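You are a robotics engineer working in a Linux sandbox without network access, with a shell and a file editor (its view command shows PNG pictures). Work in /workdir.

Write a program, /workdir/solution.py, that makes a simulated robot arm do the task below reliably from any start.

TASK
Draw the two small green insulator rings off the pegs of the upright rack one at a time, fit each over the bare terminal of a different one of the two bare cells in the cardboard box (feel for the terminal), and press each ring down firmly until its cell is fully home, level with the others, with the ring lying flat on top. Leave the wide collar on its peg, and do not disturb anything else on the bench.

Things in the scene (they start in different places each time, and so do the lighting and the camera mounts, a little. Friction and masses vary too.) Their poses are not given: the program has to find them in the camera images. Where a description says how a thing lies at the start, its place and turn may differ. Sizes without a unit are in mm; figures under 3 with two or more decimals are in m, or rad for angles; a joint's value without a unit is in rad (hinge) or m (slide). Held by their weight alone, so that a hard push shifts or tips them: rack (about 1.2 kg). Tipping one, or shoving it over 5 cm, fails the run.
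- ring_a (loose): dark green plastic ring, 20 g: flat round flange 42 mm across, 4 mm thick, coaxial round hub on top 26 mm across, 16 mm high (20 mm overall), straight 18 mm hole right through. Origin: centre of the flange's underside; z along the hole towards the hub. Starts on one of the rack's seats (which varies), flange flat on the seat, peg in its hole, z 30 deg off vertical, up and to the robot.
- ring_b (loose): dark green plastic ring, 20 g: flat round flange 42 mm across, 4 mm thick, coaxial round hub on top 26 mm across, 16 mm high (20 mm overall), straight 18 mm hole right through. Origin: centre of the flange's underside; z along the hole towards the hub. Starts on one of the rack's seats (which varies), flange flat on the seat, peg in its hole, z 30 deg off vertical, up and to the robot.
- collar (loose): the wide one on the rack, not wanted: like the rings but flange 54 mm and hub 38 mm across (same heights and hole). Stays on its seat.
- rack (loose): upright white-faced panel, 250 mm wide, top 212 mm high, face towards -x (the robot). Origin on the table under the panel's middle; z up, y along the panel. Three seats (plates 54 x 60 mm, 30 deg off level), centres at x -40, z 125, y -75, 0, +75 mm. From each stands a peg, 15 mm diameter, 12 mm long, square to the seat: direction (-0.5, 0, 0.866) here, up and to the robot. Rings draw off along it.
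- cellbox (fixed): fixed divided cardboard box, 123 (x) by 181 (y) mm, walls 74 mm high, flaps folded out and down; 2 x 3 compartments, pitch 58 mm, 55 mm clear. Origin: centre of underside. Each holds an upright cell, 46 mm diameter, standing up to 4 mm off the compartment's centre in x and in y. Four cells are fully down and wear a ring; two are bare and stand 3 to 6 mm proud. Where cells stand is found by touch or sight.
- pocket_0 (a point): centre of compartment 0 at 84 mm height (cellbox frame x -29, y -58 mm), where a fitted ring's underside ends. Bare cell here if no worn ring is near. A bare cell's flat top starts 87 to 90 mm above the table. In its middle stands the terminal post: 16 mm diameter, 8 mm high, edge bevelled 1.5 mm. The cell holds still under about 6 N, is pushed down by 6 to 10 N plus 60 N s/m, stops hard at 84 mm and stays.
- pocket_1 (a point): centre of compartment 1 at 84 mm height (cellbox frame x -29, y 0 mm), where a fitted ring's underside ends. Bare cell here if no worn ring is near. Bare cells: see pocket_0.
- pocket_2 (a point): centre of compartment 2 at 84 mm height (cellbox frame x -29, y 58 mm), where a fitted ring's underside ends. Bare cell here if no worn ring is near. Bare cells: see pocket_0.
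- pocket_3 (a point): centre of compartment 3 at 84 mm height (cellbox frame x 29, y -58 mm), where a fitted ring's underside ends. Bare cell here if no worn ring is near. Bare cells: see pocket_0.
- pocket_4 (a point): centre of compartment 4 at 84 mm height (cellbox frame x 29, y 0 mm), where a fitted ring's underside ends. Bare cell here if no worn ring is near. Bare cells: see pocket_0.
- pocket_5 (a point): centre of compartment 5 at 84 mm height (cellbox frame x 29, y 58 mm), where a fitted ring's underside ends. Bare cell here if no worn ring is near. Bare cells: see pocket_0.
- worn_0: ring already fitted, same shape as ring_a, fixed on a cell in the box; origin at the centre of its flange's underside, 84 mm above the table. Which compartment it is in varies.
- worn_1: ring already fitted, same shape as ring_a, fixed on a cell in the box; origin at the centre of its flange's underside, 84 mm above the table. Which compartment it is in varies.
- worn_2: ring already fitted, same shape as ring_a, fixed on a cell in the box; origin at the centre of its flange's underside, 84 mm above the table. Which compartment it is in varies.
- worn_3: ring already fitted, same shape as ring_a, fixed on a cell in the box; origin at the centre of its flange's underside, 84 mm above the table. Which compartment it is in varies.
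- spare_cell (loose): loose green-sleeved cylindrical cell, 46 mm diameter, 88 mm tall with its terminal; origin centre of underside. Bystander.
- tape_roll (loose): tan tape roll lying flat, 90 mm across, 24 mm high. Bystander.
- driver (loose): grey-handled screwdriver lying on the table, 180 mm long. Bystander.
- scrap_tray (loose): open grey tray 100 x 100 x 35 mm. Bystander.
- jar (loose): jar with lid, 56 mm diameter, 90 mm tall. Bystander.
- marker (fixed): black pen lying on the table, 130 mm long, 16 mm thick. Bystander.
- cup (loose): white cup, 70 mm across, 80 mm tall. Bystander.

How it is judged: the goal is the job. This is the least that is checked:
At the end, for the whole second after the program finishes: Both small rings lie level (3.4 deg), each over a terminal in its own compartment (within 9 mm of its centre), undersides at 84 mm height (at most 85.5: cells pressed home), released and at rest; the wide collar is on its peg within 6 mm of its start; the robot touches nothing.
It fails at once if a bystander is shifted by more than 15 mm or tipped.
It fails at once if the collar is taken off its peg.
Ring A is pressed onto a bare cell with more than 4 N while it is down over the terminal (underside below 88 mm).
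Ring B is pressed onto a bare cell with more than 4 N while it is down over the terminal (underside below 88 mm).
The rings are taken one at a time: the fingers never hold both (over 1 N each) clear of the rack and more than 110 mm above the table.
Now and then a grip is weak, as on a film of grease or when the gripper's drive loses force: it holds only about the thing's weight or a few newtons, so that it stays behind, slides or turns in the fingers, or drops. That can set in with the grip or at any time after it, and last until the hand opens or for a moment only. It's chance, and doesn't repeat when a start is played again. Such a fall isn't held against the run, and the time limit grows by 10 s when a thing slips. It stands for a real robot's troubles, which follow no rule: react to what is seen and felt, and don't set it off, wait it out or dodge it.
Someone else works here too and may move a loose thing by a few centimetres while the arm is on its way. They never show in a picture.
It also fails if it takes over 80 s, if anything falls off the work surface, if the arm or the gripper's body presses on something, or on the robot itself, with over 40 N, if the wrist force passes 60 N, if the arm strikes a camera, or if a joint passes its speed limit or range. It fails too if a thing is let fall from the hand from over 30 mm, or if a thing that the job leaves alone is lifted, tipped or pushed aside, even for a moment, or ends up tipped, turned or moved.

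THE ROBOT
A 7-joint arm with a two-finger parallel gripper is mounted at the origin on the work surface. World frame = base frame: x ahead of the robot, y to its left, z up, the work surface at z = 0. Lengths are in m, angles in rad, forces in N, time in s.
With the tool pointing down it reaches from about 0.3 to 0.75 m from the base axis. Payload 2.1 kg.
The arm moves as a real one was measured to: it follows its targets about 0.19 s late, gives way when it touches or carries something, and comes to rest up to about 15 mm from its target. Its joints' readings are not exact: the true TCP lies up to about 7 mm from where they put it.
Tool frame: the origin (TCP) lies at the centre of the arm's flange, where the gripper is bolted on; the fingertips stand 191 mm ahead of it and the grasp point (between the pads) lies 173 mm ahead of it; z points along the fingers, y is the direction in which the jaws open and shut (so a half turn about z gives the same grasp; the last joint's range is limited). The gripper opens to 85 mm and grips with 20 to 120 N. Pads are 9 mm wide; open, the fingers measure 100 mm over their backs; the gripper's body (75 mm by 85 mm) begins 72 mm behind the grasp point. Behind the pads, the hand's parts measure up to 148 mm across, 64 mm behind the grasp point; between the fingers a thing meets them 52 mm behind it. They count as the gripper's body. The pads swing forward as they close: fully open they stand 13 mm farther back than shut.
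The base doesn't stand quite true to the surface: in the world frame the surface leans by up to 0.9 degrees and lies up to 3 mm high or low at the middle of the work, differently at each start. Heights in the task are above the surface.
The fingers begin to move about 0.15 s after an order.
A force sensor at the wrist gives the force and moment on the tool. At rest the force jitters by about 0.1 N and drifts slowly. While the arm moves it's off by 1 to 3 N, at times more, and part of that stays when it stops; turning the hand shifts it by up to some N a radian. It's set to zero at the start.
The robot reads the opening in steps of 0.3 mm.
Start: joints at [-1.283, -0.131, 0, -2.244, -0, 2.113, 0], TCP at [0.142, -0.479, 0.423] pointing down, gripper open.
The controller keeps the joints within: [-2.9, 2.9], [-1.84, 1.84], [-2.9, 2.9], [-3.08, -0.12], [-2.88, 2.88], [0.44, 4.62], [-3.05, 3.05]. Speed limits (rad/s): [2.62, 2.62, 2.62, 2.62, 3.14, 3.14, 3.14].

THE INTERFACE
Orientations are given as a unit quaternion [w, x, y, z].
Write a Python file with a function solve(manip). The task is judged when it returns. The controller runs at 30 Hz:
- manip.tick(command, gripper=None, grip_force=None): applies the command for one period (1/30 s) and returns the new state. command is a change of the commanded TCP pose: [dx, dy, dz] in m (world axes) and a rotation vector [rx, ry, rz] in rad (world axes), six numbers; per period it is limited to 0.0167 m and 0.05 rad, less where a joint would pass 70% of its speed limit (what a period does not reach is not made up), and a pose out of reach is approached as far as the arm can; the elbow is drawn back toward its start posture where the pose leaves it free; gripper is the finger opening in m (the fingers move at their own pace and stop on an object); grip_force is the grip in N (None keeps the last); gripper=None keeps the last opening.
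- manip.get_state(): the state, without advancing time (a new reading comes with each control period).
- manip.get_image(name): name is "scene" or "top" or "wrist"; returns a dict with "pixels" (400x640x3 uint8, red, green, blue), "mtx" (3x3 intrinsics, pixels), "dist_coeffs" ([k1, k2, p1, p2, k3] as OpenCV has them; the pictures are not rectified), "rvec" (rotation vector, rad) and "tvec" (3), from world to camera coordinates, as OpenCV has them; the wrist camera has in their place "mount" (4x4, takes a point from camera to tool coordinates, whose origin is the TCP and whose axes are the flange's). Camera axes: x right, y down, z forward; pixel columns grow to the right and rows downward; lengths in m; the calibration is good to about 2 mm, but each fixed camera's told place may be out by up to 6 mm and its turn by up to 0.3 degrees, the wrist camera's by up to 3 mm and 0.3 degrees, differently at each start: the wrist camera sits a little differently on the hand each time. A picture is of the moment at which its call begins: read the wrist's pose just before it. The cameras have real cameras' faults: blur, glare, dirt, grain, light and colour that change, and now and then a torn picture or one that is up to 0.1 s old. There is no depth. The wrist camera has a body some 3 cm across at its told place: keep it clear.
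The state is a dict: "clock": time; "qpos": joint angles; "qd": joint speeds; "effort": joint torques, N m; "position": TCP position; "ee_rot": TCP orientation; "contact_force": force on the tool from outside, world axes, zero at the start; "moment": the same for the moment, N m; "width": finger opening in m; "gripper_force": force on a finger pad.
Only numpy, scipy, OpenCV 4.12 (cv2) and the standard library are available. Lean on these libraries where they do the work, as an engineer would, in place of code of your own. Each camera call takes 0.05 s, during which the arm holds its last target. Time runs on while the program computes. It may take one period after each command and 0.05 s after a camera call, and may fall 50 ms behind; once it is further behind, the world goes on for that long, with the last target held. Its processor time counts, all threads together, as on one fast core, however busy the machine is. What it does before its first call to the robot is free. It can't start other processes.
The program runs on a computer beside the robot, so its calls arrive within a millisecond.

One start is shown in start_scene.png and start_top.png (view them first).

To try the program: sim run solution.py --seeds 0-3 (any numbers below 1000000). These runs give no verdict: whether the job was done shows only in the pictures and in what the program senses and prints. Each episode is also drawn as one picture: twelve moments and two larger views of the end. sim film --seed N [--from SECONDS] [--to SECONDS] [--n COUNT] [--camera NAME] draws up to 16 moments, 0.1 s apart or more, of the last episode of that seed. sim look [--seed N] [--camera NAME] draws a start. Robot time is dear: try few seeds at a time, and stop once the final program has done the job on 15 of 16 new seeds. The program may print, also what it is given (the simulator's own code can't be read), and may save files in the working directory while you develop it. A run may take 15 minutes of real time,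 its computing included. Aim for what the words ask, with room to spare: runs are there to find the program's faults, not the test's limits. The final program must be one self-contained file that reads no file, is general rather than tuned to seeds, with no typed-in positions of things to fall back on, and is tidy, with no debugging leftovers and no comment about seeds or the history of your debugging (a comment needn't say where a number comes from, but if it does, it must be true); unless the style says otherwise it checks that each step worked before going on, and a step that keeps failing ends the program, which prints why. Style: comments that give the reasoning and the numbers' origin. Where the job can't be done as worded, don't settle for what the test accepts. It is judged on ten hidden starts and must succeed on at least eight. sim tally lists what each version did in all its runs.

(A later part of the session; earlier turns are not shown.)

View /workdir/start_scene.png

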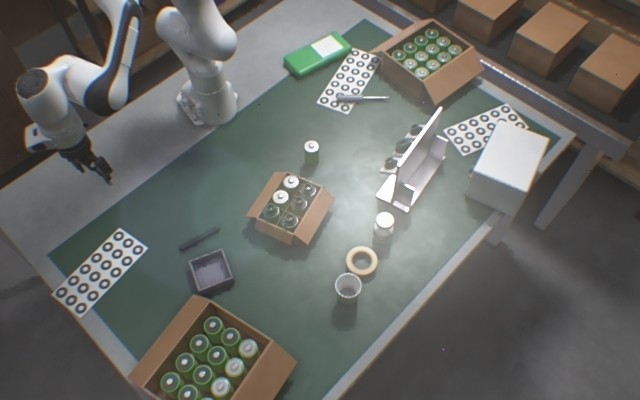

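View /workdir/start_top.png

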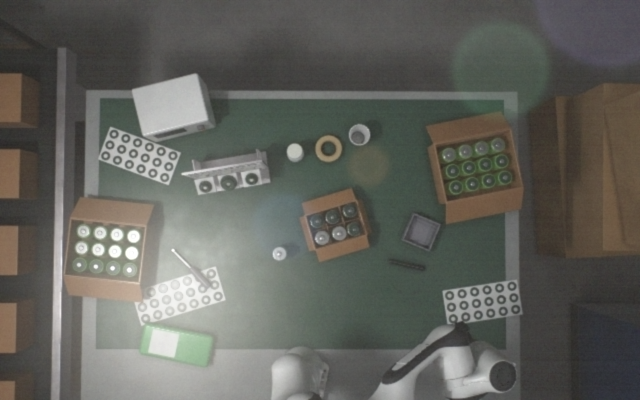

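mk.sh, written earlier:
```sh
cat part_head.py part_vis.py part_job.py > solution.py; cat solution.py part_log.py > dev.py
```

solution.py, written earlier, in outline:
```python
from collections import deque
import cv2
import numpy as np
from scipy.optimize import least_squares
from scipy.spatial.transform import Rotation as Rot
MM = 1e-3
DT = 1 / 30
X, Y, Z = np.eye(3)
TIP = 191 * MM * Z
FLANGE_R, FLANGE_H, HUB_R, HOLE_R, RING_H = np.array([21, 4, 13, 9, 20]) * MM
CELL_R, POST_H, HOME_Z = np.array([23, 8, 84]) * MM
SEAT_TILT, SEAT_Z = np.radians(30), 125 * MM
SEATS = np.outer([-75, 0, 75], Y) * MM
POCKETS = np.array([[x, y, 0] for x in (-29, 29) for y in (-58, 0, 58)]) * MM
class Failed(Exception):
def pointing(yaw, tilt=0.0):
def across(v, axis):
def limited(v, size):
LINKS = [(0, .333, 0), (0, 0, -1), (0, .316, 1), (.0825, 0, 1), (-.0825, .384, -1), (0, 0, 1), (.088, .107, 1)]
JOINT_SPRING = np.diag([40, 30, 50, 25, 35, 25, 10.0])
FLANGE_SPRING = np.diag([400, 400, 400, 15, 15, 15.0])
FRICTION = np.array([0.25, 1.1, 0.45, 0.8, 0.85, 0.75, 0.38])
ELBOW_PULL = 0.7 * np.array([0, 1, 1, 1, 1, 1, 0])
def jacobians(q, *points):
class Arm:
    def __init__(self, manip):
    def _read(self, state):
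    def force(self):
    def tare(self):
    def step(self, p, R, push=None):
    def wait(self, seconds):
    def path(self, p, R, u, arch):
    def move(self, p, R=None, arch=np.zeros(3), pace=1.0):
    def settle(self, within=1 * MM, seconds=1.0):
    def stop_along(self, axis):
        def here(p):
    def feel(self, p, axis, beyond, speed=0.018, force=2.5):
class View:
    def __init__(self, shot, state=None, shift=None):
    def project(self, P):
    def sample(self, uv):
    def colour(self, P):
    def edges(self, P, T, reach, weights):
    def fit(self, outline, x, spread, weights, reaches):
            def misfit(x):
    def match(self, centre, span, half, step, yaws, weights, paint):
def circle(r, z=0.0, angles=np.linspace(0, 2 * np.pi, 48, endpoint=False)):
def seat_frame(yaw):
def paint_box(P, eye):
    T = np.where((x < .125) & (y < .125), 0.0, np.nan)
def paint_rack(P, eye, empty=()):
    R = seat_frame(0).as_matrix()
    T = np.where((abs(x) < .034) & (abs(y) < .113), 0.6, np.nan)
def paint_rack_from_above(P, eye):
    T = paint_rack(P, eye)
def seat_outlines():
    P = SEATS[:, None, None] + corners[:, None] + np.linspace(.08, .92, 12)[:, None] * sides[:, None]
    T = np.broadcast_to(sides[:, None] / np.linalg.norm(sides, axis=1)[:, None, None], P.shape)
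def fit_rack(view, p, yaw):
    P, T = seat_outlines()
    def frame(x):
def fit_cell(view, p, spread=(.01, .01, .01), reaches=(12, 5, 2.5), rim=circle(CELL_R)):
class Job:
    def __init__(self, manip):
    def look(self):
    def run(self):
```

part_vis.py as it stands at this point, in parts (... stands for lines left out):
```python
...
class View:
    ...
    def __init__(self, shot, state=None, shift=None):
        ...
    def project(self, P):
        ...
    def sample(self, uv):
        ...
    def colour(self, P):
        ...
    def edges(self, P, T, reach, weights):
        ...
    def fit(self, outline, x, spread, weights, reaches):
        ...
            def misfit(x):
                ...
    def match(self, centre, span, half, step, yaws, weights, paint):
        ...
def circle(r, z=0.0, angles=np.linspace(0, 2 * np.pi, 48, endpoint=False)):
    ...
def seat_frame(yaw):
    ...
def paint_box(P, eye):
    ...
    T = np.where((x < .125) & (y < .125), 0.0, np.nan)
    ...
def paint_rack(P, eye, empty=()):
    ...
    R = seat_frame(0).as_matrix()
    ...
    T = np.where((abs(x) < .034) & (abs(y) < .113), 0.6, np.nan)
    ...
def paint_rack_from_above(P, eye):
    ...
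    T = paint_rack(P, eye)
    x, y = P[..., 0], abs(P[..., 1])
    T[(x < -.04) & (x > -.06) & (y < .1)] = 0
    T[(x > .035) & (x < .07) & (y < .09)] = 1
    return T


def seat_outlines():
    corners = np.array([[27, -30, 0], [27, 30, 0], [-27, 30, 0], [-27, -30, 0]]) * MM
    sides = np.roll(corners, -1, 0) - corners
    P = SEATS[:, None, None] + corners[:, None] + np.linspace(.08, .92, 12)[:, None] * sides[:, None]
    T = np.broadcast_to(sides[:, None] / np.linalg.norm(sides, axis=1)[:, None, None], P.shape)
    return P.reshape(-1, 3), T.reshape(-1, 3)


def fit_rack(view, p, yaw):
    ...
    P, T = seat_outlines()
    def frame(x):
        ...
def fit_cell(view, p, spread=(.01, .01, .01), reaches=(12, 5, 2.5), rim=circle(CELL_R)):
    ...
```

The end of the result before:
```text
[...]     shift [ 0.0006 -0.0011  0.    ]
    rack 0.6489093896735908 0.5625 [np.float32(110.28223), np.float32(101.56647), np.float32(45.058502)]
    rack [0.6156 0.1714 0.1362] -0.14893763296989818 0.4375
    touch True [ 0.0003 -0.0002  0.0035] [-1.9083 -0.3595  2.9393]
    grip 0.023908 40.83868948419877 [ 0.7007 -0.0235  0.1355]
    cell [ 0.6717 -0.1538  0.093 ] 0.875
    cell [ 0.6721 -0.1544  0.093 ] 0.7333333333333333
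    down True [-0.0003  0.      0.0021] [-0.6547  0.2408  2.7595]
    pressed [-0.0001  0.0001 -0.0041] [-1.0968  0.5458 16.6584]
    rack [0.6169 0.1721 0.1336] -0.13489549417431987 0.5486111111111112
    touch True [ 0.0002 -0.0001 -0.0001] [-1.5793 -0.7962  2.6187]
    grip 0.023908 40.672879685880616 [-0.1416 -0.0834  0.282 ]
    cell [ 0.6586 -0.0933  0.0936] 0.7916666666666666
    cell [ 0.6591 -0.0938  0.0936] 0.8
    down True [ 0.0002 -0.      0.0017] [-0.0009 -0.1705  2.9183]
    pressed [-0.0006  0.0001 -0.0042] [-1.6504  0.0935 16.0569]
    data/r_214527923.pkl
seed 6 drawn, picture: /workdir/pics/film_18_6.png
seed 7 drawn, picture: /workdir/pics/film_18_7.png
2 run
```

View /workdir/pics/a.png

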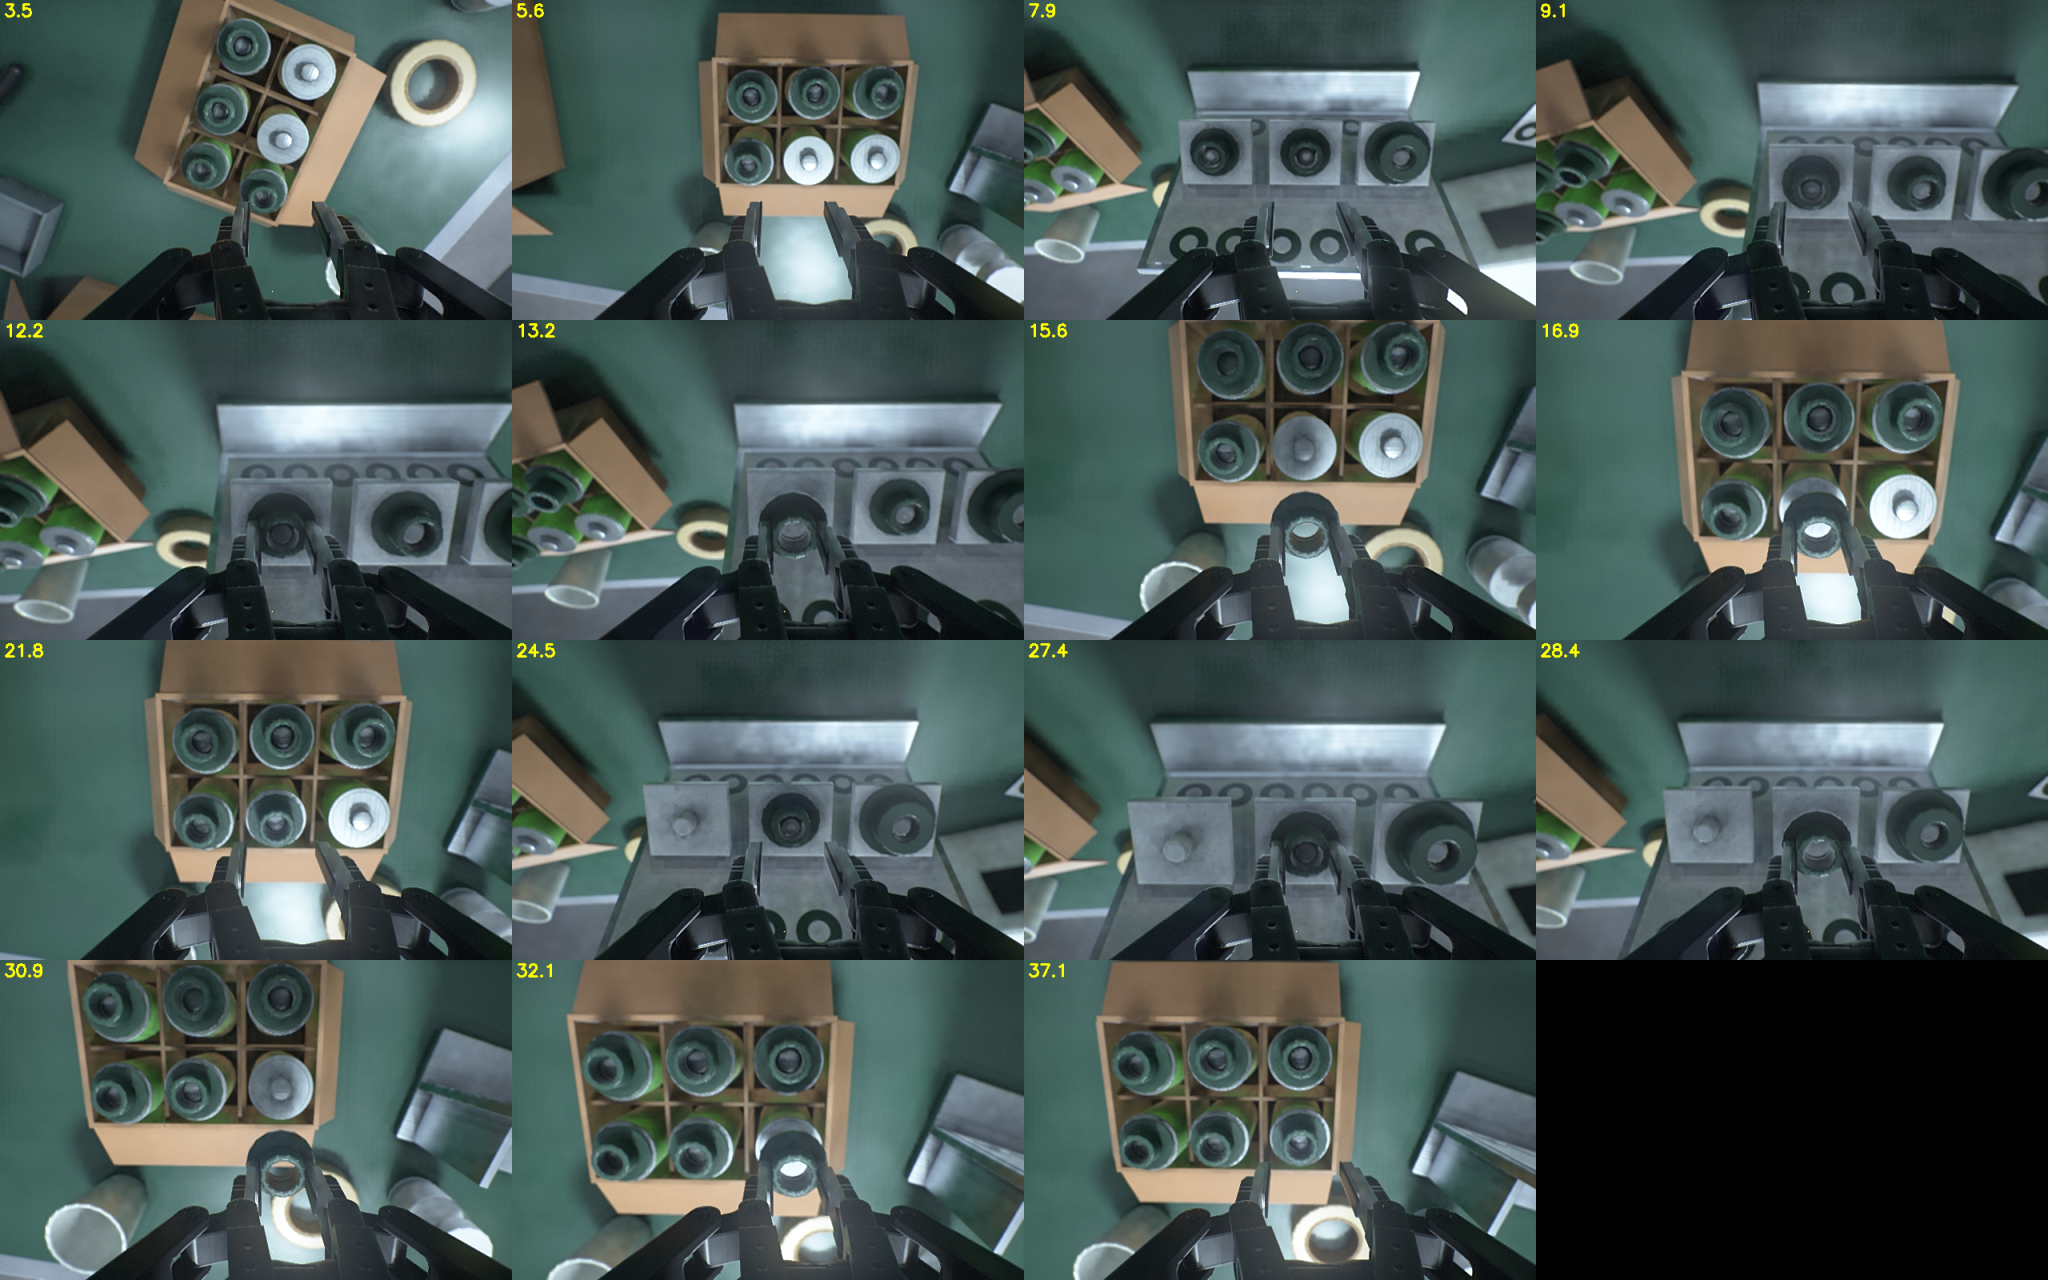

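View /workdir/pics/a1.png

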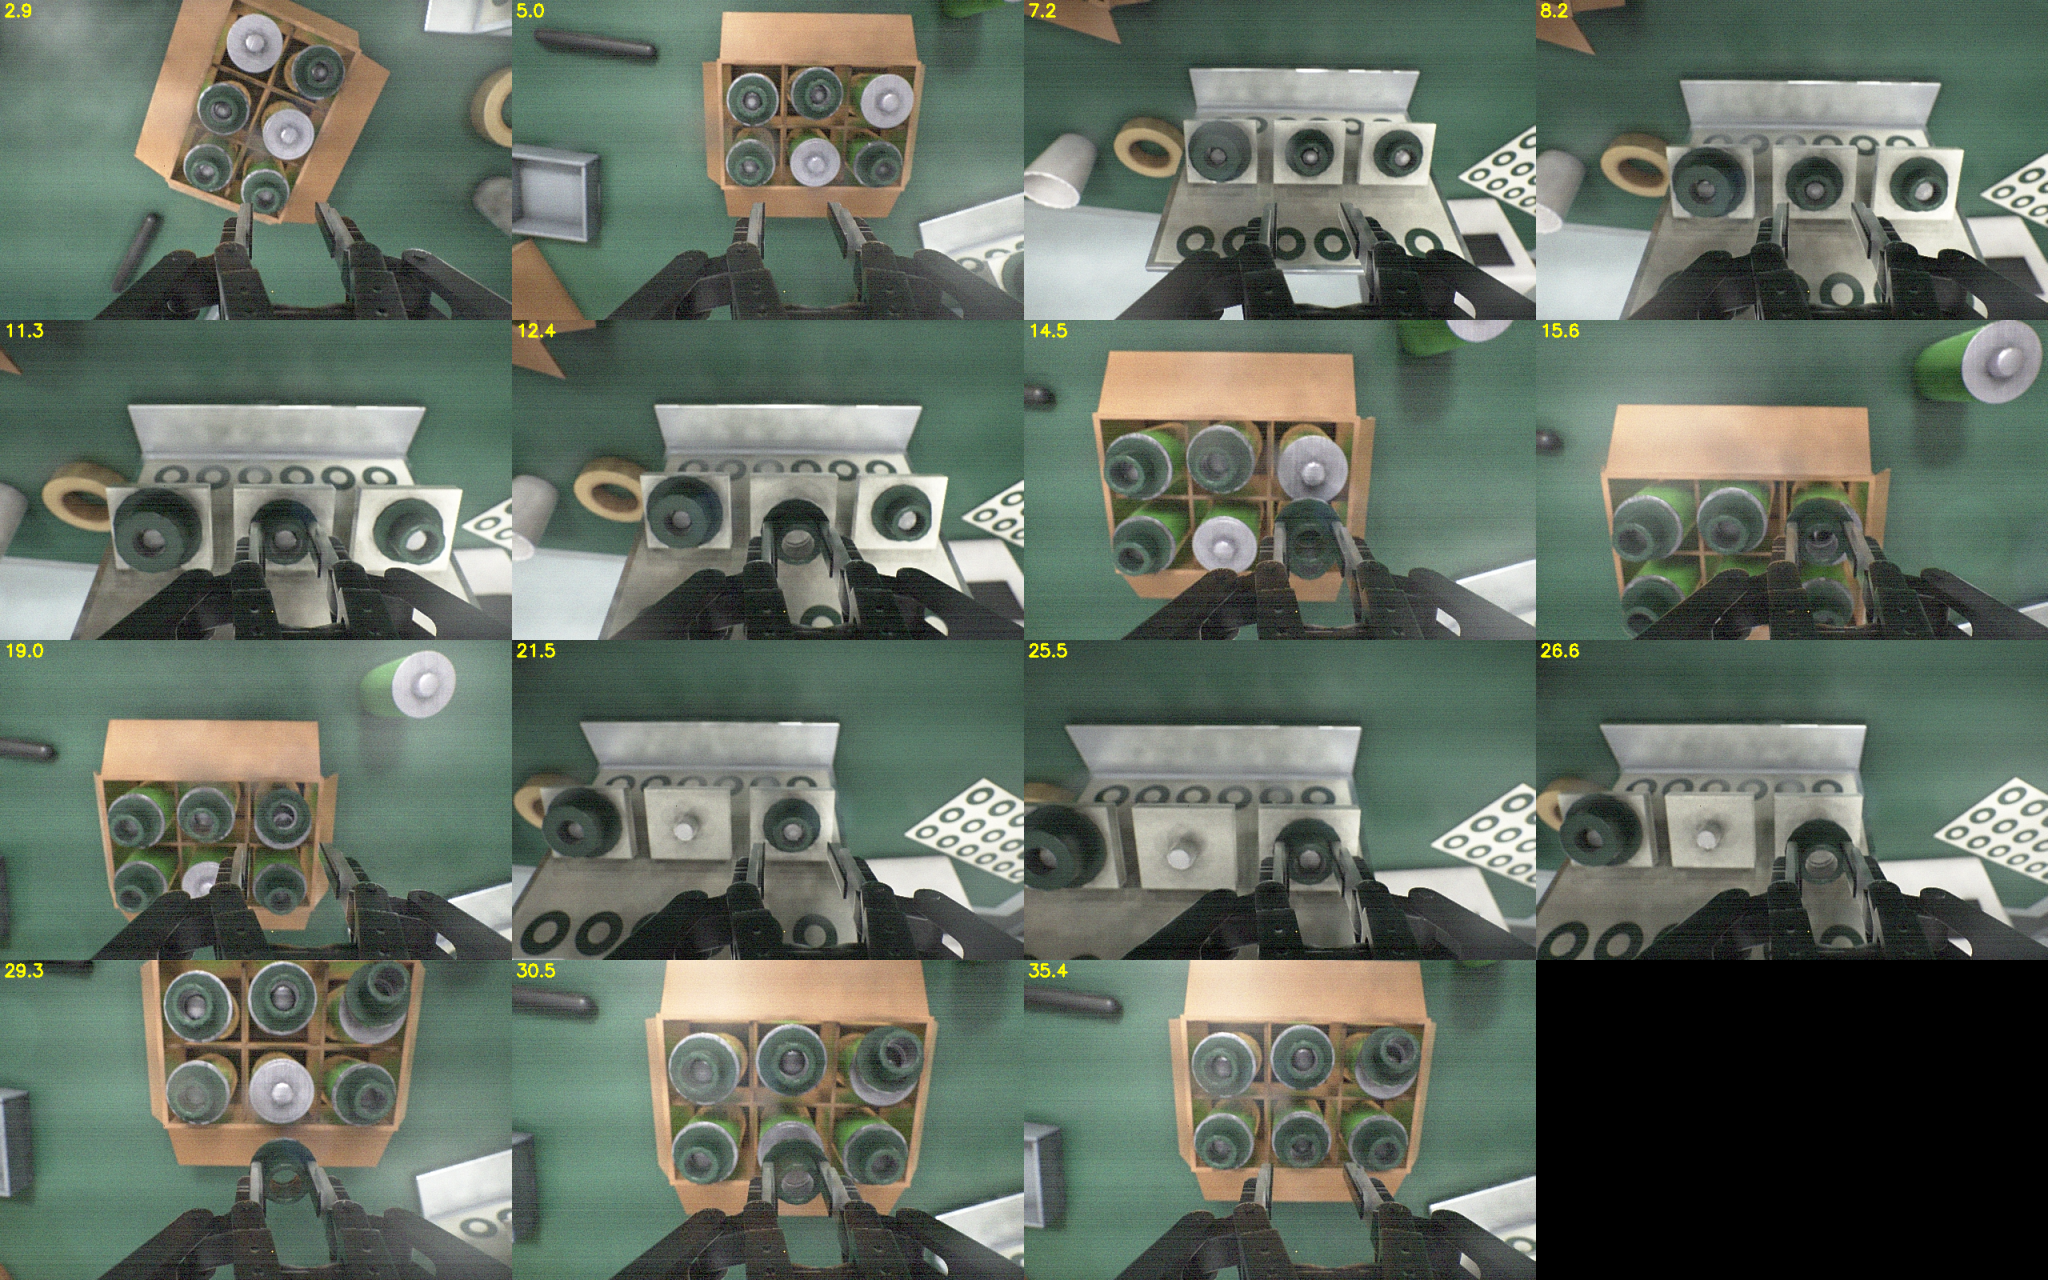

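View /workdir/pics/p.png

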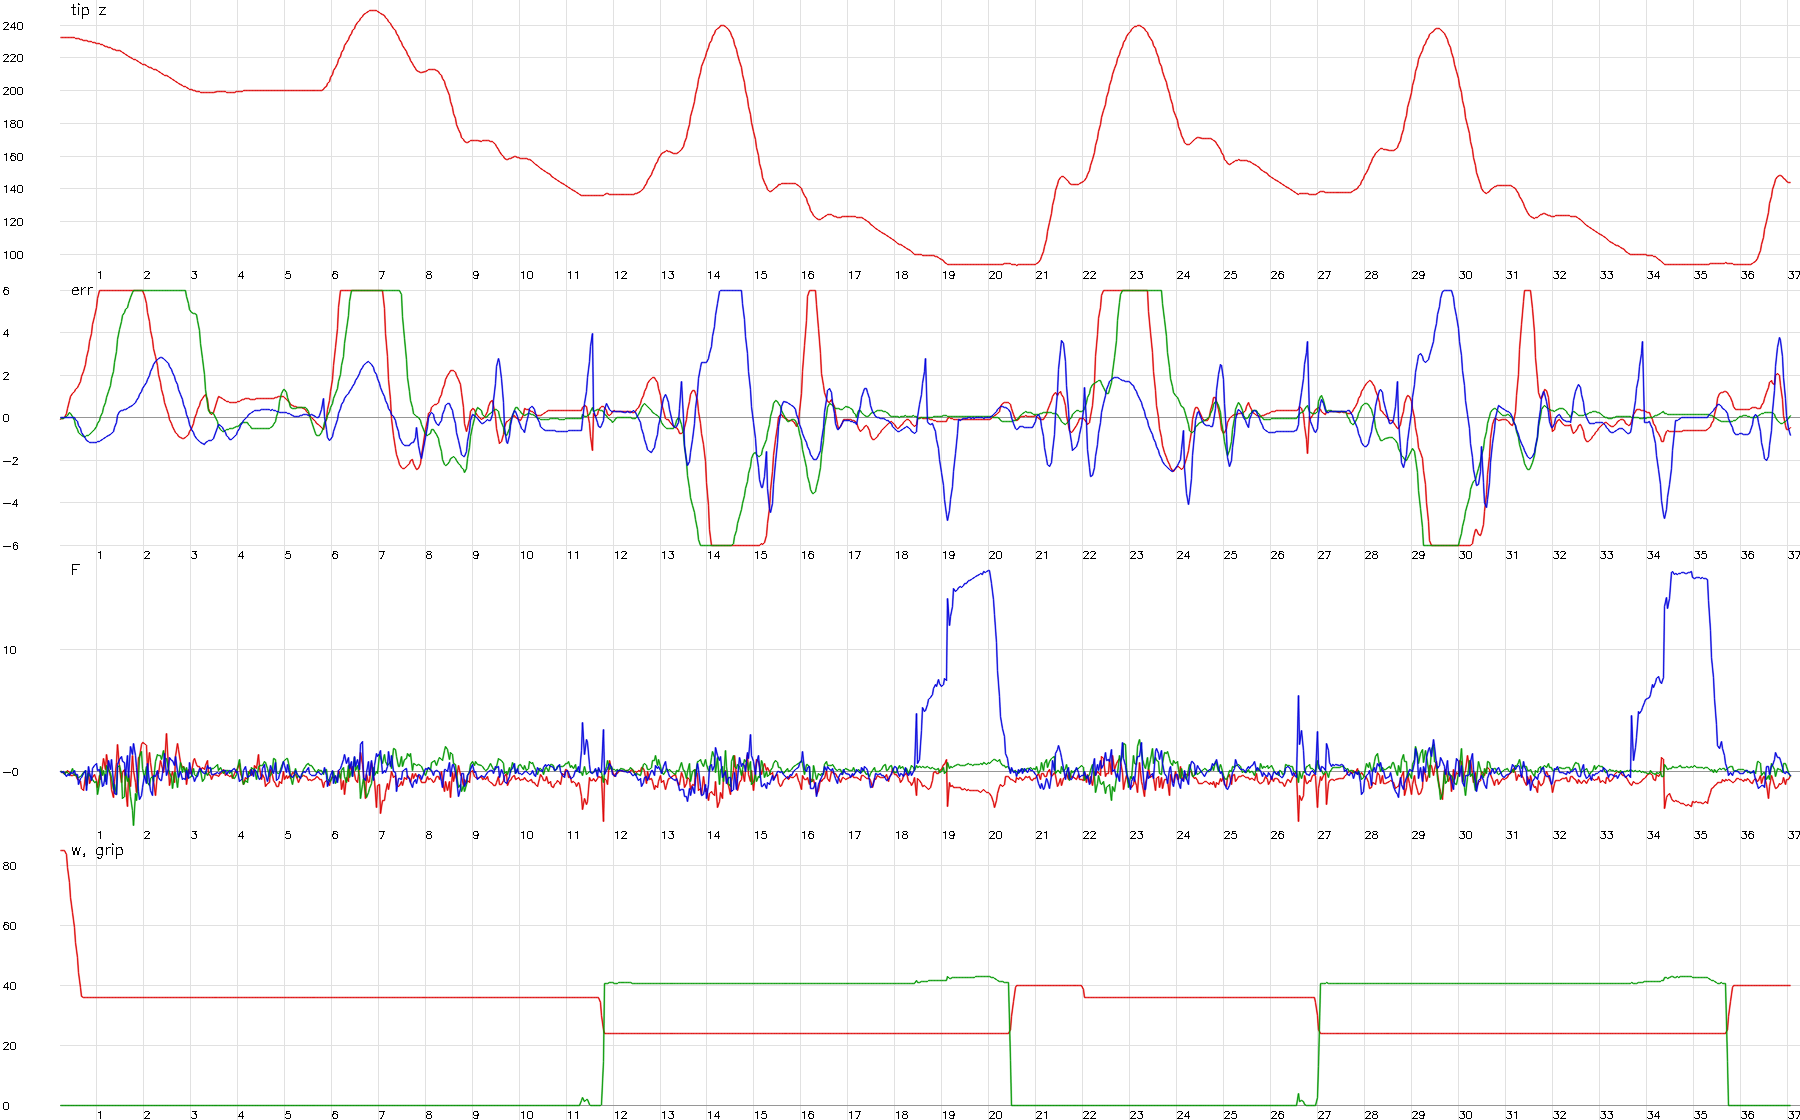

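```bash
cd /workdir; cat > v7.py <<'E'
from solution import *
import pickle,glob
np.set_printoptions(precision=2,suppress=True,linewidth=200)
rows=[]
for f in sorted(glob.glob('data/r_*'))[:3]:
    d=pickle.load(open(f,'rb')); W=[i for i in d['ims'] if i[0]=='wrist']; top=View(d['ims'][0][2]); print(f)
    _, p0, yaw0 = top.match(np.array([.55, 0, SEAT_Z]), .4, .12, .004, np.radians(np.arange(-45, 46, 3)), (1, 0, 0), paint_rack_from_above)
    crops=[]
    for k,(n,st,sh,shift) in enumerate(W):
        v=View(sh,st,shift*[1,1,0])
        if v.tool[2,2]>-.95:
            sc,p,yaw=v.match(p0,.09,.13,.003,yaw0+np.radians(np.arange(-15,16,3)),(1,0,0),paint_rack)
            p,yaw,F,q=fit_rack(v,p,yaw)
            fl=((SEATS+4*MM*Z)@F.T+p-v.tip)@v.tool; i=np.argmin(abs(fl[:,1]))
            print('%.1f'%st['clock'],round(sc,2),p*1e3,np.degrees(Rot.from_matrix(F).as_euler('ZYX')),round(q,2),'flange in tool',fl[i]*1e3)
        if k in (3,4,7):
            im=cv2.resize(sh['pixels'][170:340,250:480,::-1],None,fx=3,fy=3,interpolation=cv2.INTER_CUBIC)
            if k<5:
                for u in v.project(seat_outlines()[0]@F.T+p): cv2.circle(im,tuple(np.round((u-[250,170])*3+1).astype(int)),1,(0,0,255),-1)
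            crops.append(im)
    rows.append(np.hstack(crops))
cv2.imwrite('pics/a.png',np.vstack(rows))
E
python3 v7.py
```

View /workdir/pics/a.png

```text
data/r_214432087.pkl
8.0 0.6 [553.85 224.82 131.23] [ -4.41 -30.4    0.23] 0.58 flange in tool [-10.91  -5.47  84.06]
9.2 0.6 [555.62 223.66 131.13] [ -4.41 -30.19  -0.18] 0.6 flange in tool [ 1.79  1.33 36.24]
12.4 0.55 [556.62 223.42 130.77] [ -4.04 -30.23  -0.11] 0.59 flange in tool [2.02 0.24 1.58]
13.4 0.55 [556.75 223.5  131.11] [ -4.09 -30.18  -0.26] 0.58 flange in tool [ 2.16  0.71 32.23]
25.0 0.64 [555.48 224.47 130.87] [ -4.01 -29.98   0.25] 0.57 flange in tool [-0.17 -0.97 35.64]
28.0 0.54 [555.2  224.75 129.97] [ -3.17 -30.27  -0.18] 0.4 flange in tool [-0.07 -0.46  1.81]
29.1 0.6 [556.53 224.63 130.89] [ -4.12 -30.18   0.24] 0.61 flange in tool [ 1.7 -0.3 32.2]
data/r_214527923.pkl
7.9 0.65 [614.75 172.69 136.05] [ -8.77 -30.22   1.06] 0.56 flange in tool [-11.15  -5.41  75.73]
9.1 0.5 [613.78 171.46 136.34] [-10.37 -30.44   0.62] 0.28 flange in tool [-2.26  1.86 33.65]
12.2 0.45 [616.48 171.31 135.67] [ -8.14 -30.21   0.97] 0.56 flange in tool [ 1.96  0.01 -0.58]
13.2 0.45 [626.85 245.74 136.69] [ -7.97 -30.06   0.4 ] 0.35 flange in tool [  1.99 -75.76  28.44]
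24.5 0.47 [624.86 246.76 134.04] [ -8.69 -30.05   0.11] 0.22 flange in tool [-3.43 -0.98 37.  ]
27.4 0.41 [620.09 246.61 126.9 ] [  1.8  -29.99   0.13] 0.1 flange in tool [2.16 0.48 9.95]
28.4 0.37 [628.74 246.12 128.56] [ -7.52 -29.87   0.07] 0.19 flange in tool [-0.22 -0.86 36.8 ]
data/r_214535707.pkl
7.2 0.63 [609.32 152.68 133.9 ] [  8.55 -30.29   0.5 ] 0.62 flange in tool [-13.17  -7.66  80.81]
8.2 0.58 [607.87 152.5  132.66] [  7.43 -30.37   1.04] 0.43 flange in tool [-2.97  0.51 36.78]
11.3 0.41 [608.23 152.63 132.34] [  6.99 -30.29   1.26] 0.31 flange in tool [-0.71 -0.21 -2.29]
12.4 0.45 [610.59 152.84 133.55] [  8.72 -30.12   0.71] 0.51 flange in tool [ 2.32 -0.84 28.24]
21.5 0.35 [609.72 153.57 132.6 ] [  7.97 -30.03   0.32] 0.58 flange in tool [ 0.48 -0.57 38.11]
25.5 0.24 [618.82 154.71 121.26] [  5.02 -29.94   0.05] 0.21 flange in tool [ 6.4   0.12 15.09]
26.6 0.31 [610.53 154.46 132.76] [  7.49 -30.18   0.37] 0.58 flange in tool [ 2.31 -1.5  29.23]
```

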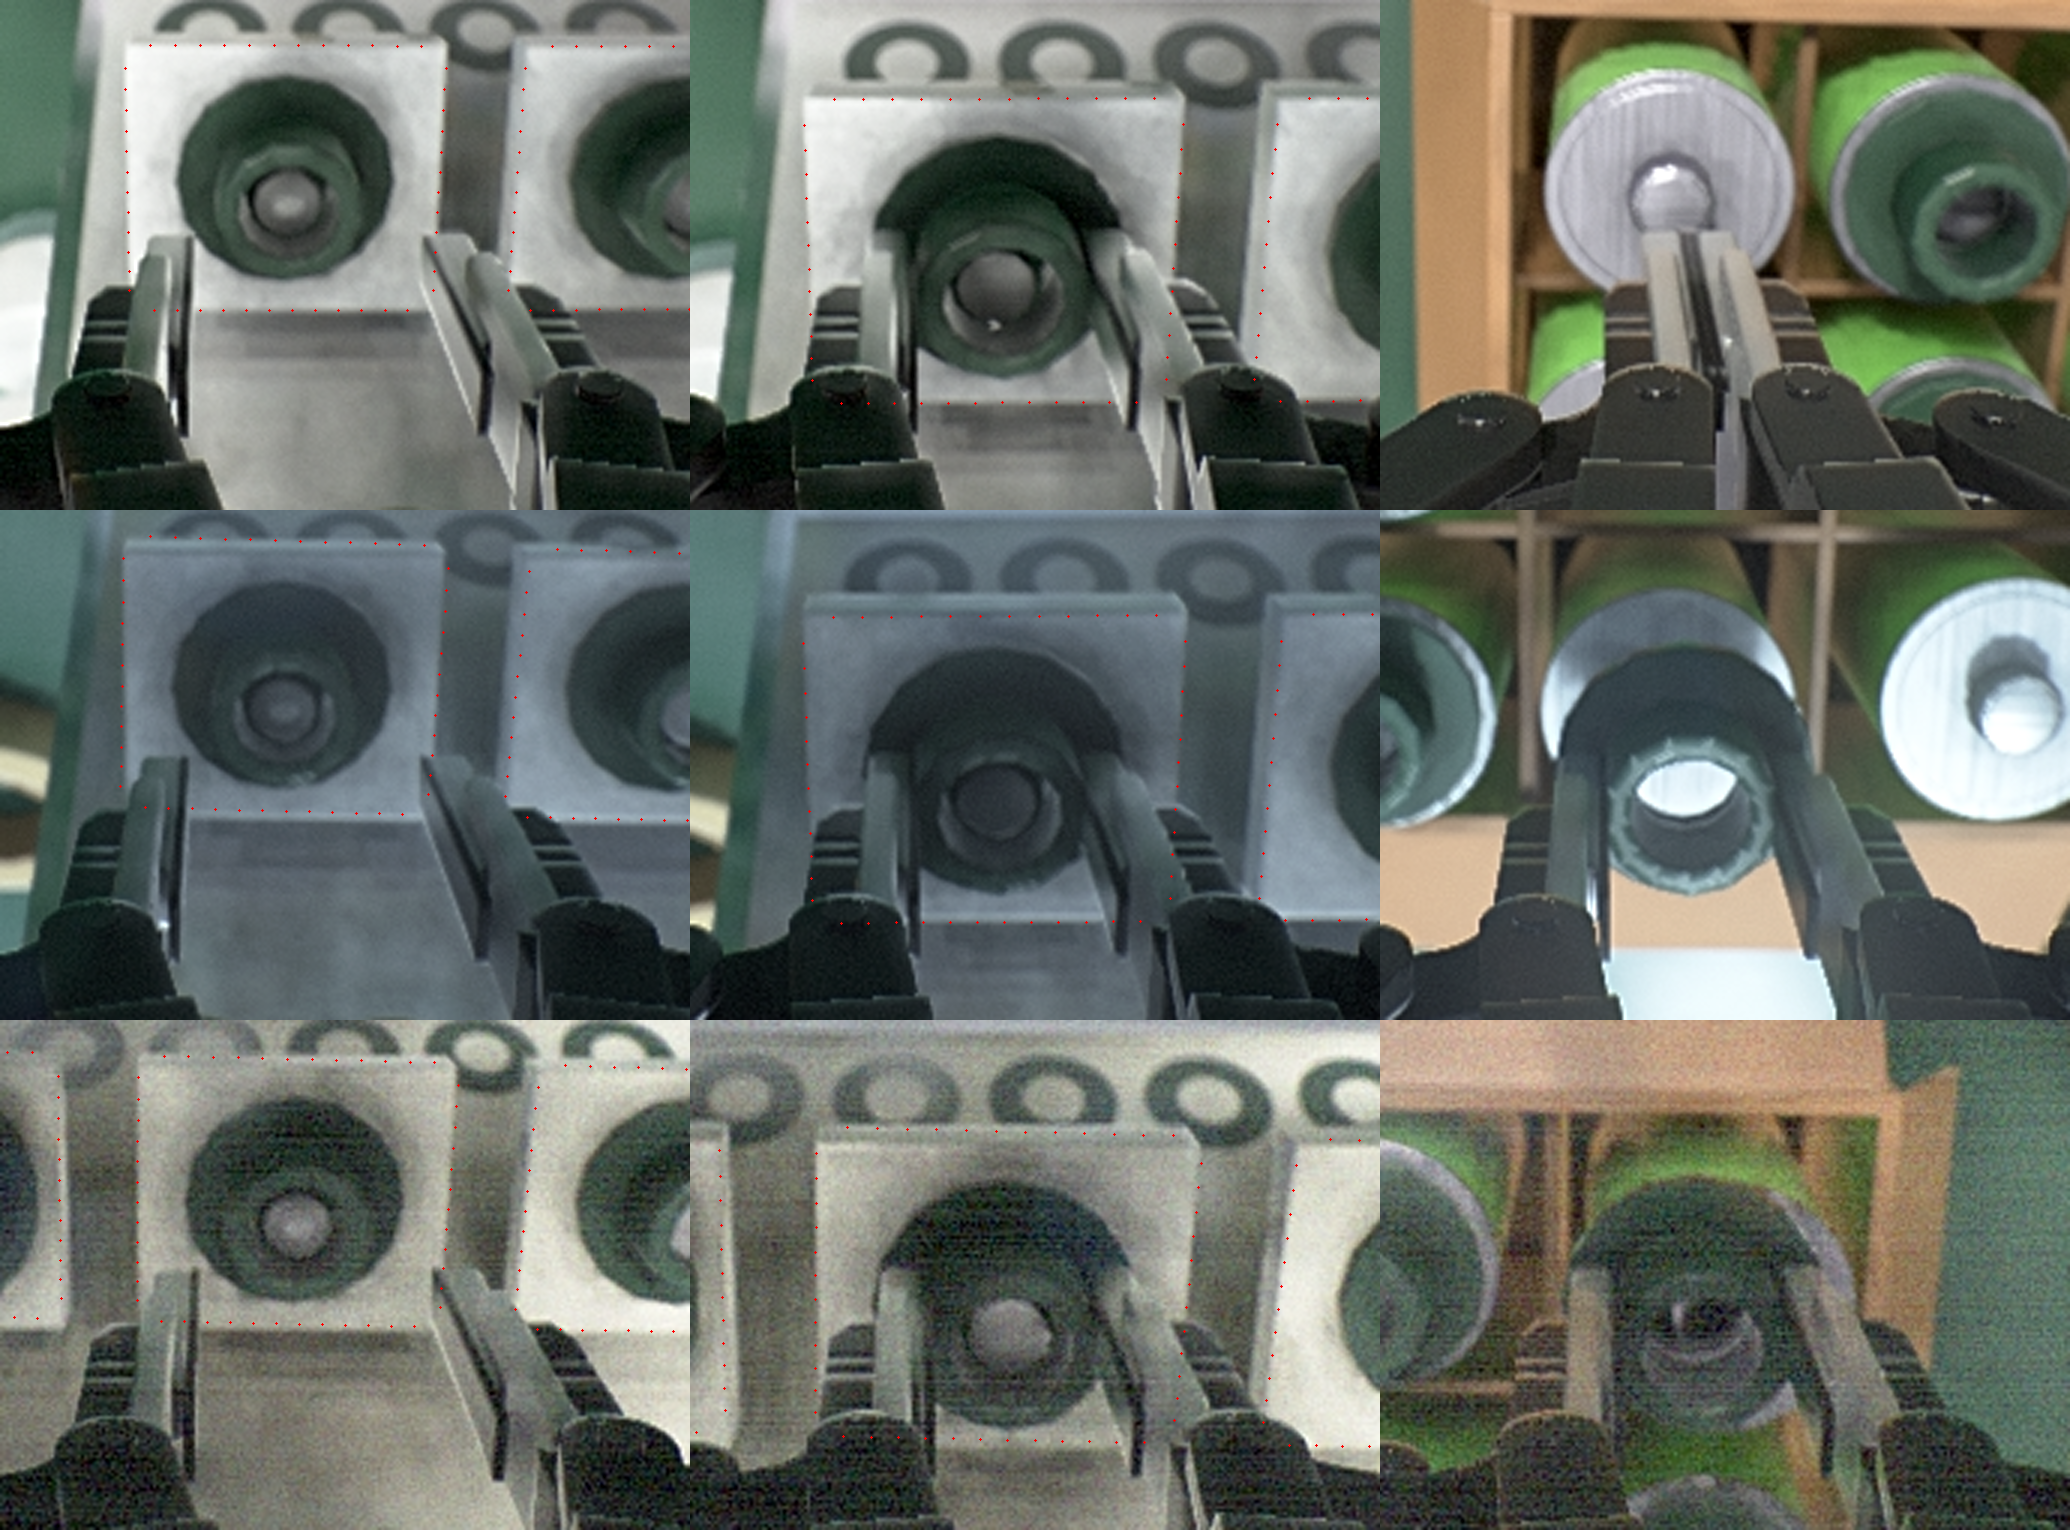

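```bash
cd /workdir; python3 - <<'E'
s=open('part_vis.py').read()
a=s.index("def seat_outlines")
s=s[:a]+'''def paint_cell(P, eye):
    r = np.linalg.norm(P, axis=-1)
    return np.where(r < CELL_R, 1.0, np.where(r < CELL_R + 4 * MM, 0.0, np.nan))


def flange_outline(r, eye, arc=np.pi):
    """Silhouette, dark inside, of a flange seen from `eye` (in its own frame): the lower
    edge where its wall faces the camera and the upper edge elsewhere."""
    P, T = circle(r, 0, np.arctan2(eye[1], eye[0]) + np.linspace(-arc, arc, 40, endpoint=False) + arc / 40)
    P[:, 2] = np.where(P[:, :2] @ eye[:2] > r * r, 0, FLANGE_H)
    return P, -T


def rack_outline(eye, radii):
    """Edges of the seats, and of the flanges of the given radii on them. A seat edge whose
    side face shows is left out, since either border of that face may be the stronger."""
    corners = np.array([[27, -30, 0], [27, 30, 0], [-27, 30, 0], [-27, -30, 0]]) * MM
    parts = []
    for seat, r in zip(SEATS, radii):
        for a, b in zip(seat + corners, seat + np.roll(corners, -1, 0)):
            along = (b - a) / np.linalg.norm(b - a)
            if np.cross(along, Z) @ (eye - a) < 10 * MM:
                parts.append((np.linspace(a, b, 18)[1:-1], np.tile(along, (16, 1))))
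        if r:
            P, T = flange_outline(r, eye - seat, 2.0)
            parts.append((P + seat, T))
    return [np.vstack(part) for part in zip(*parts)]


def fit_rack(view, p, yaw, radii):
    """Place of the middle seat, yaw, seat frame and quality of fit."""
    def frame(x):
        return (Rot.from_rotvec([x[4], x[5], 0]) * seat_frame(x[3])).as_matrix()

    def outline(x):
        F = frame(x)
        return P @ F.T + x[:3], T @ F.T
    P, T = rack_outline(seat_frame(yaw).inv().apply(view.eye - p), radii)
    x, quality = view.fit(outline, np.r_[p, yaw, 0, 0], [.01, .01, .01, .05, .008, .008], (.6, 0, .4), (12, 6, 2.5))
    return x[:3], x[3], frame(x), quality


def fit_cell(view, p, spread=(.01, .01, .01), reaches=(7, 4, 2.5), rim=circle(CELL_R)):
    """Centre of a cell's top. Bare metal is bright in blue, sleeves and cardboard are not."""
    return view.fit(lambda x: (rim[0] + x, rim[1]), p, spread, (0, 0, 1), reaches)


def fit_held_ring(view):
    """Underside centre (from the fingertips) and turn about the jaw axis of the held ring, in
    the tool frame, from its flange and the lens of bright background seen through its hole."""
    eye = (view.eye - view.tip) @ view.tool * [1, -1, -1]
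    side = np.arctan2(eye[1], eye[0]) + np.linspace(-.8, .8, 12)
    parts = flange_outline(FLANGE_R, eye, 1.1), circle(HOLE_R, RING_H, side), circle(HOLE_R, 0, side + np.pi)
    P, T = (np.vstack(part) for part in zip(*parts))

    def outline(x):
        F = view.tool @ Rot.from_euler("YX", [x[3], np.pi]).as_matrix()
        return P @ F.T + view.tip + view.tool @ x[:3], T @ F.T
    return view.fit(outline, [0, 0, FLANGE_H, 0], [.003, .002, .0005, .05], (.3, .2, .5), (8, 4, 2.5))


'''
open('part_vis.py','w').write(s)
E
sh mk.sh; cat > v7.py <<'E'
from solution import *
import pickle,glob
np.set_printoptions(precision=2,suppress=True,linewidth=200)
for f,rad in zip(sorted(glob.glob('data/r_*'))[:3],([21,21,27],[21,21,27],[27,21,21])):
    d=pickle.load(open(f,'rb')); W=[i for i in d['ims'] if i[0]=='wrist']; top=View(d['ims'][0][2]); print(f)
    _, p, yaw = top.match(np.array([.55, 0, SEAT_Z]), .4, .12, .004, np.radians(np.arange(-45, 46, 3)), (1, 0, 0), paint_rack_from_above)
    _, bp, byaw = top.match(np.array([.55, 0, .07]), .4, .16, .004, np.radians(np.arange(-45, 46, 5)), (1, -1, 0), paint_box)
    rad=np.array(rad)*MM
    for k,(n,st,sh,shift) in enumerate(W):
        v=View(sh,st,shift*[1,1,0])
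        if k<2:
            sc,b,y=v.match(bp,.02,.16,.002,byaw+np.radians(np.arange(-6,7,2)),(1,-1,0),paint_box); print('box',sc,(b-bp)*1e3,np.degrees(y-byaw))
            C=Rot.from_euler("z",y).apply(POCKETS)+b*[1,1,0]+.0885*Z
            M=[v.match(c,.012,.028,.001,[0],(0,0,1),paint_cell) for c in C]; print(np.array([m[0] for m in M]))
            for j in sorted(np.argsort([m[0] for m in M])[-2:]): x,q=fit_cell(v,M[j][1]); print('  ',j,x*1e3,q)
        if v.tool[2,2]>-.95:
            if k==2: sc,p,yaw=v.match(p,.09,.13,.003,yaw+np.radians(np.arange(-15,16,3)),(1,0,0),paint_rack)
            if k==5 and '32087' not in f: rad[i]=0
            p,yaw,F,q=fit_rack(v,p,yaw,rad)
            fl=((SEATS+4*MM*Z)@F.T+p-v.tip)@v.tool; i=np.argmin(abs(fl[:,1]))
            print('%.1f'%st['clock'],round(sc,2),p*1e3,np.degrees(Rot.from_matrix(F).as_euler('ZYX')),round(q,2),'flange in tool',fl[i]*1e3)
        if .02<st['width']<.03:
            x,q=fit_held_ring(View(sh,st,shift-[0,0,.0013])); print('      held %.1f'%st['clock'],x[:3]*1e3,np.degrees(x[3:]),q)
E
python3 v7.py
```

```text
data/r_214432087.pkl
box 0.6039386758421954 [12.  0.  0.] -1.9999999999999996
[0.83 0.35 0.42 0.71 0.54 0.52]
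   0 [ 538.04 -174.02   94.41] 0.9375
   3 [ 591.75 -188.54   97.22] 0.7708333333333334
box 0.664356091966899 [12. -2.  0.] -1.9999999999999996
[0.83 0.52 0.42 0.77 0.5  0.49]
   0 [ 537.73 -175.58   93.45] 0.9375
   3 [ 591.62 -190.49   95.98] 0.8125
8.0 0.6 [553.89 224.96 131.38] [ -4.28 -30.6    0.02] 0.69 flange in tool [-10.82  -5.62  83.94]
9.2 0.6 [554.65 223.71 131.59] [ -4.03 -30.64   0.05] 0.51 flange in tool [ 1.58  1.37 35.91]
12.4 0.6 [555.95 223.66 130.92] [ -3.39 -30.59   0.25] 0.36 flange in tool [2.23 0.09 2.01]
      held 12.4 [ 2.57 -0.56  3.99] [1.41] 0.53125
13.4 0.6 [556.18 223.6  131.39] [ -3.73 -30.31  -0.34] 0.43 flange in tool [ 2.2   0.66 31.84]
25.0 0.6 [555.3  224.55 130.81] [ -3.82 -30.18   0.17] 0.55 flange in tool [-0.38 -1.03 35.59]
28.0 0.6 [556.27 224.58 130.47] [ -3.92 -30.17   0.25] 0.47 flange in tool [ 1.12 -0.37  1.91]
      held 28.0 [ 1.7  -0.62  3.92] [0.99] 0.640625
29.1 0.6 [556.36 224.74 130.89] [ -4.06 -30.52   0.16] 0.49 flange in tool [ 1.52 -0.41 32.1 ]
data/r_214527923.pkl
box 0.6354081662593625 [6. 2. 0.] 0.0
[0.47 0.59 0.61 0.25 0.78 0.83]
   4 [ 670.92 -155.6    97.28] 0.9791666666666666
   5 [658.53 -95.46  96.3 ] 0.8958333333333334
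box 0.7235243669809169 [8. 4. 0.] 0.0
[0.52 0.48 0.43 0.24 0.77 0.78]
   4 [ 671.59 -156.68   98.6 ] 0.8541666666666666
   5 [659.51 -96.46  97.07] 0.8333333333333334
7.9 0.65 [613.89 172.75 136.19] [ -8.52 -31.37   1.12] 0.62 flange in tool [-11.9   -5.33  75.19]
9.1 0.65 [613.57 171.67 136.51] [ -8.12 -30.93   1.07] 0.45 flange in tool [ 0.15  1.83 35.45]
12.2 0.65 [615.06 171.5  135.5 ] [ -7.73 -30.86   0.75] 0.38 flange in tool [ 1.08  0.02 -1.18]
      held 12.2 [1.09 0.03 4.07] [0.23] 0.65625
13.2 0.65 [615.02 171.6  136.53] [ -7.3  -30.84   0.86] 0.34 flange in tool [ 2.25 -0.65 28.61]
      held 13.2 [ 1.72 -0.1   3.74] [8.26] 0.796875
      held 15.6 [0.7  0.04 4.5 ] [2.38] 0.703125
      held 16.9 [ 0.75 -0.1   5.15] [1.85] 0.703125
24.5 0.65 [615.02 172.35 135.68] [ -8.23 -31.48   1.37] 0.67 flange in tool [-1.4  -0.83 36.19]
27.4 0.65 [615.49 172.46 135.25] [ -8.04 -31.09   1.29] 0.52 flange in tool [ 0.2   0.14 -0.97]
      held 27.4 [ 0.62 -0.02  4.04] [-0.05] 0.703125
28.4 0.65 [615.53 172.73 135.67] [ -7.91 -30.38   0.91] 0.36 flange in tool [ 0.31 -1.45 28.82]
      held 28.4 [ 1.24 -0.08  3.46] [8.8] 0.703125
      held 30.9 [ 0.22 -0.02  4.36] [2.35] 0.796875
      held 32.1 [ 0.25 -0.05  4.88] [2.05] 0.90625
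data/r_214535707.pkl
box 0.6327539813915953 [8. 2. 0.] 0.0
[0.27 0.25 0.78 0.39 0.86 0.3 ]
   2 [449.81 -33.04  99.01] 0.9375
   4 [ 494.56 -102.33   95.51] 0.8541666666666666
box 0.7096812883344494 [10.  4.  0.] 0.0
[0.43 0.33 0.8  0.31 0.84 0.26]
   2 [449.27 -33.76 100.01] 0.9375
   4 [ 494.09 -102.3    96.66] 0.9375
7.2 0.63 [608.86 152.67 134.1 ] [  8.5  -30.95   0.48] 0.72 flange in tool [-13.51  -7.72  80.41]
8.2 0.63 [608.76 152.55 133.52] [  8.65 -30.45   0.53] 0.55 flange in tool [-1.77  0.6  36.47]
11.3 0.63 [609.6  152.96 133.15] [  8.55 -30.4    0.56] 0.5 flange in tool [ 0.91 -0.32 -2.28]
      held 11.3 [ 1.86 -0.31  4.38] [1.62] 0.546875
12.4 0.63 [609.88 152.92 133.66] [  8.48 -31.     0.61] 0.57 flange in tool [ 1.71 -1.04 27.8 ]
      held 12.4 [ 2.11 -0.43  3.06] [5.39] 0.875
      held 14.5 [ 1.33 -0.11  4.13] [-4.19] 0.515625
      held 15.6 [ 1.45 -0.7   3.91] [5.28] 0.4375
21.5 0.63 [608.83 153.35 132.88] [  8.03 -30.83   0.63] 0.58 flange in tool [-0.3  -0.47 36.97]
25.5 0.63 [609.67 154.3  132.46] [  7.25 -30.92   0.5 ] 0.42 flange in tool [ 1.54 -0.86 -1.22]
      held 25.5 [ 1.62 -0.61  4.03] [0.82] 0.578125
26.6 0.63 [609.97 154.33 132.88] [  7.13 -30.77   0.58] 0.42 flange in tool [ 2.24 -1.45 28.8 ]
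      held 26.6 [ 2.71 -0.53  3.29] [5.22] 0.703125
      held 29.3 [ 2.73 -0.25  3.61] [4.98] 0.640625
      held 30.5 [ 2.05 -0.31  3.73] [2.98] 0.578125
```

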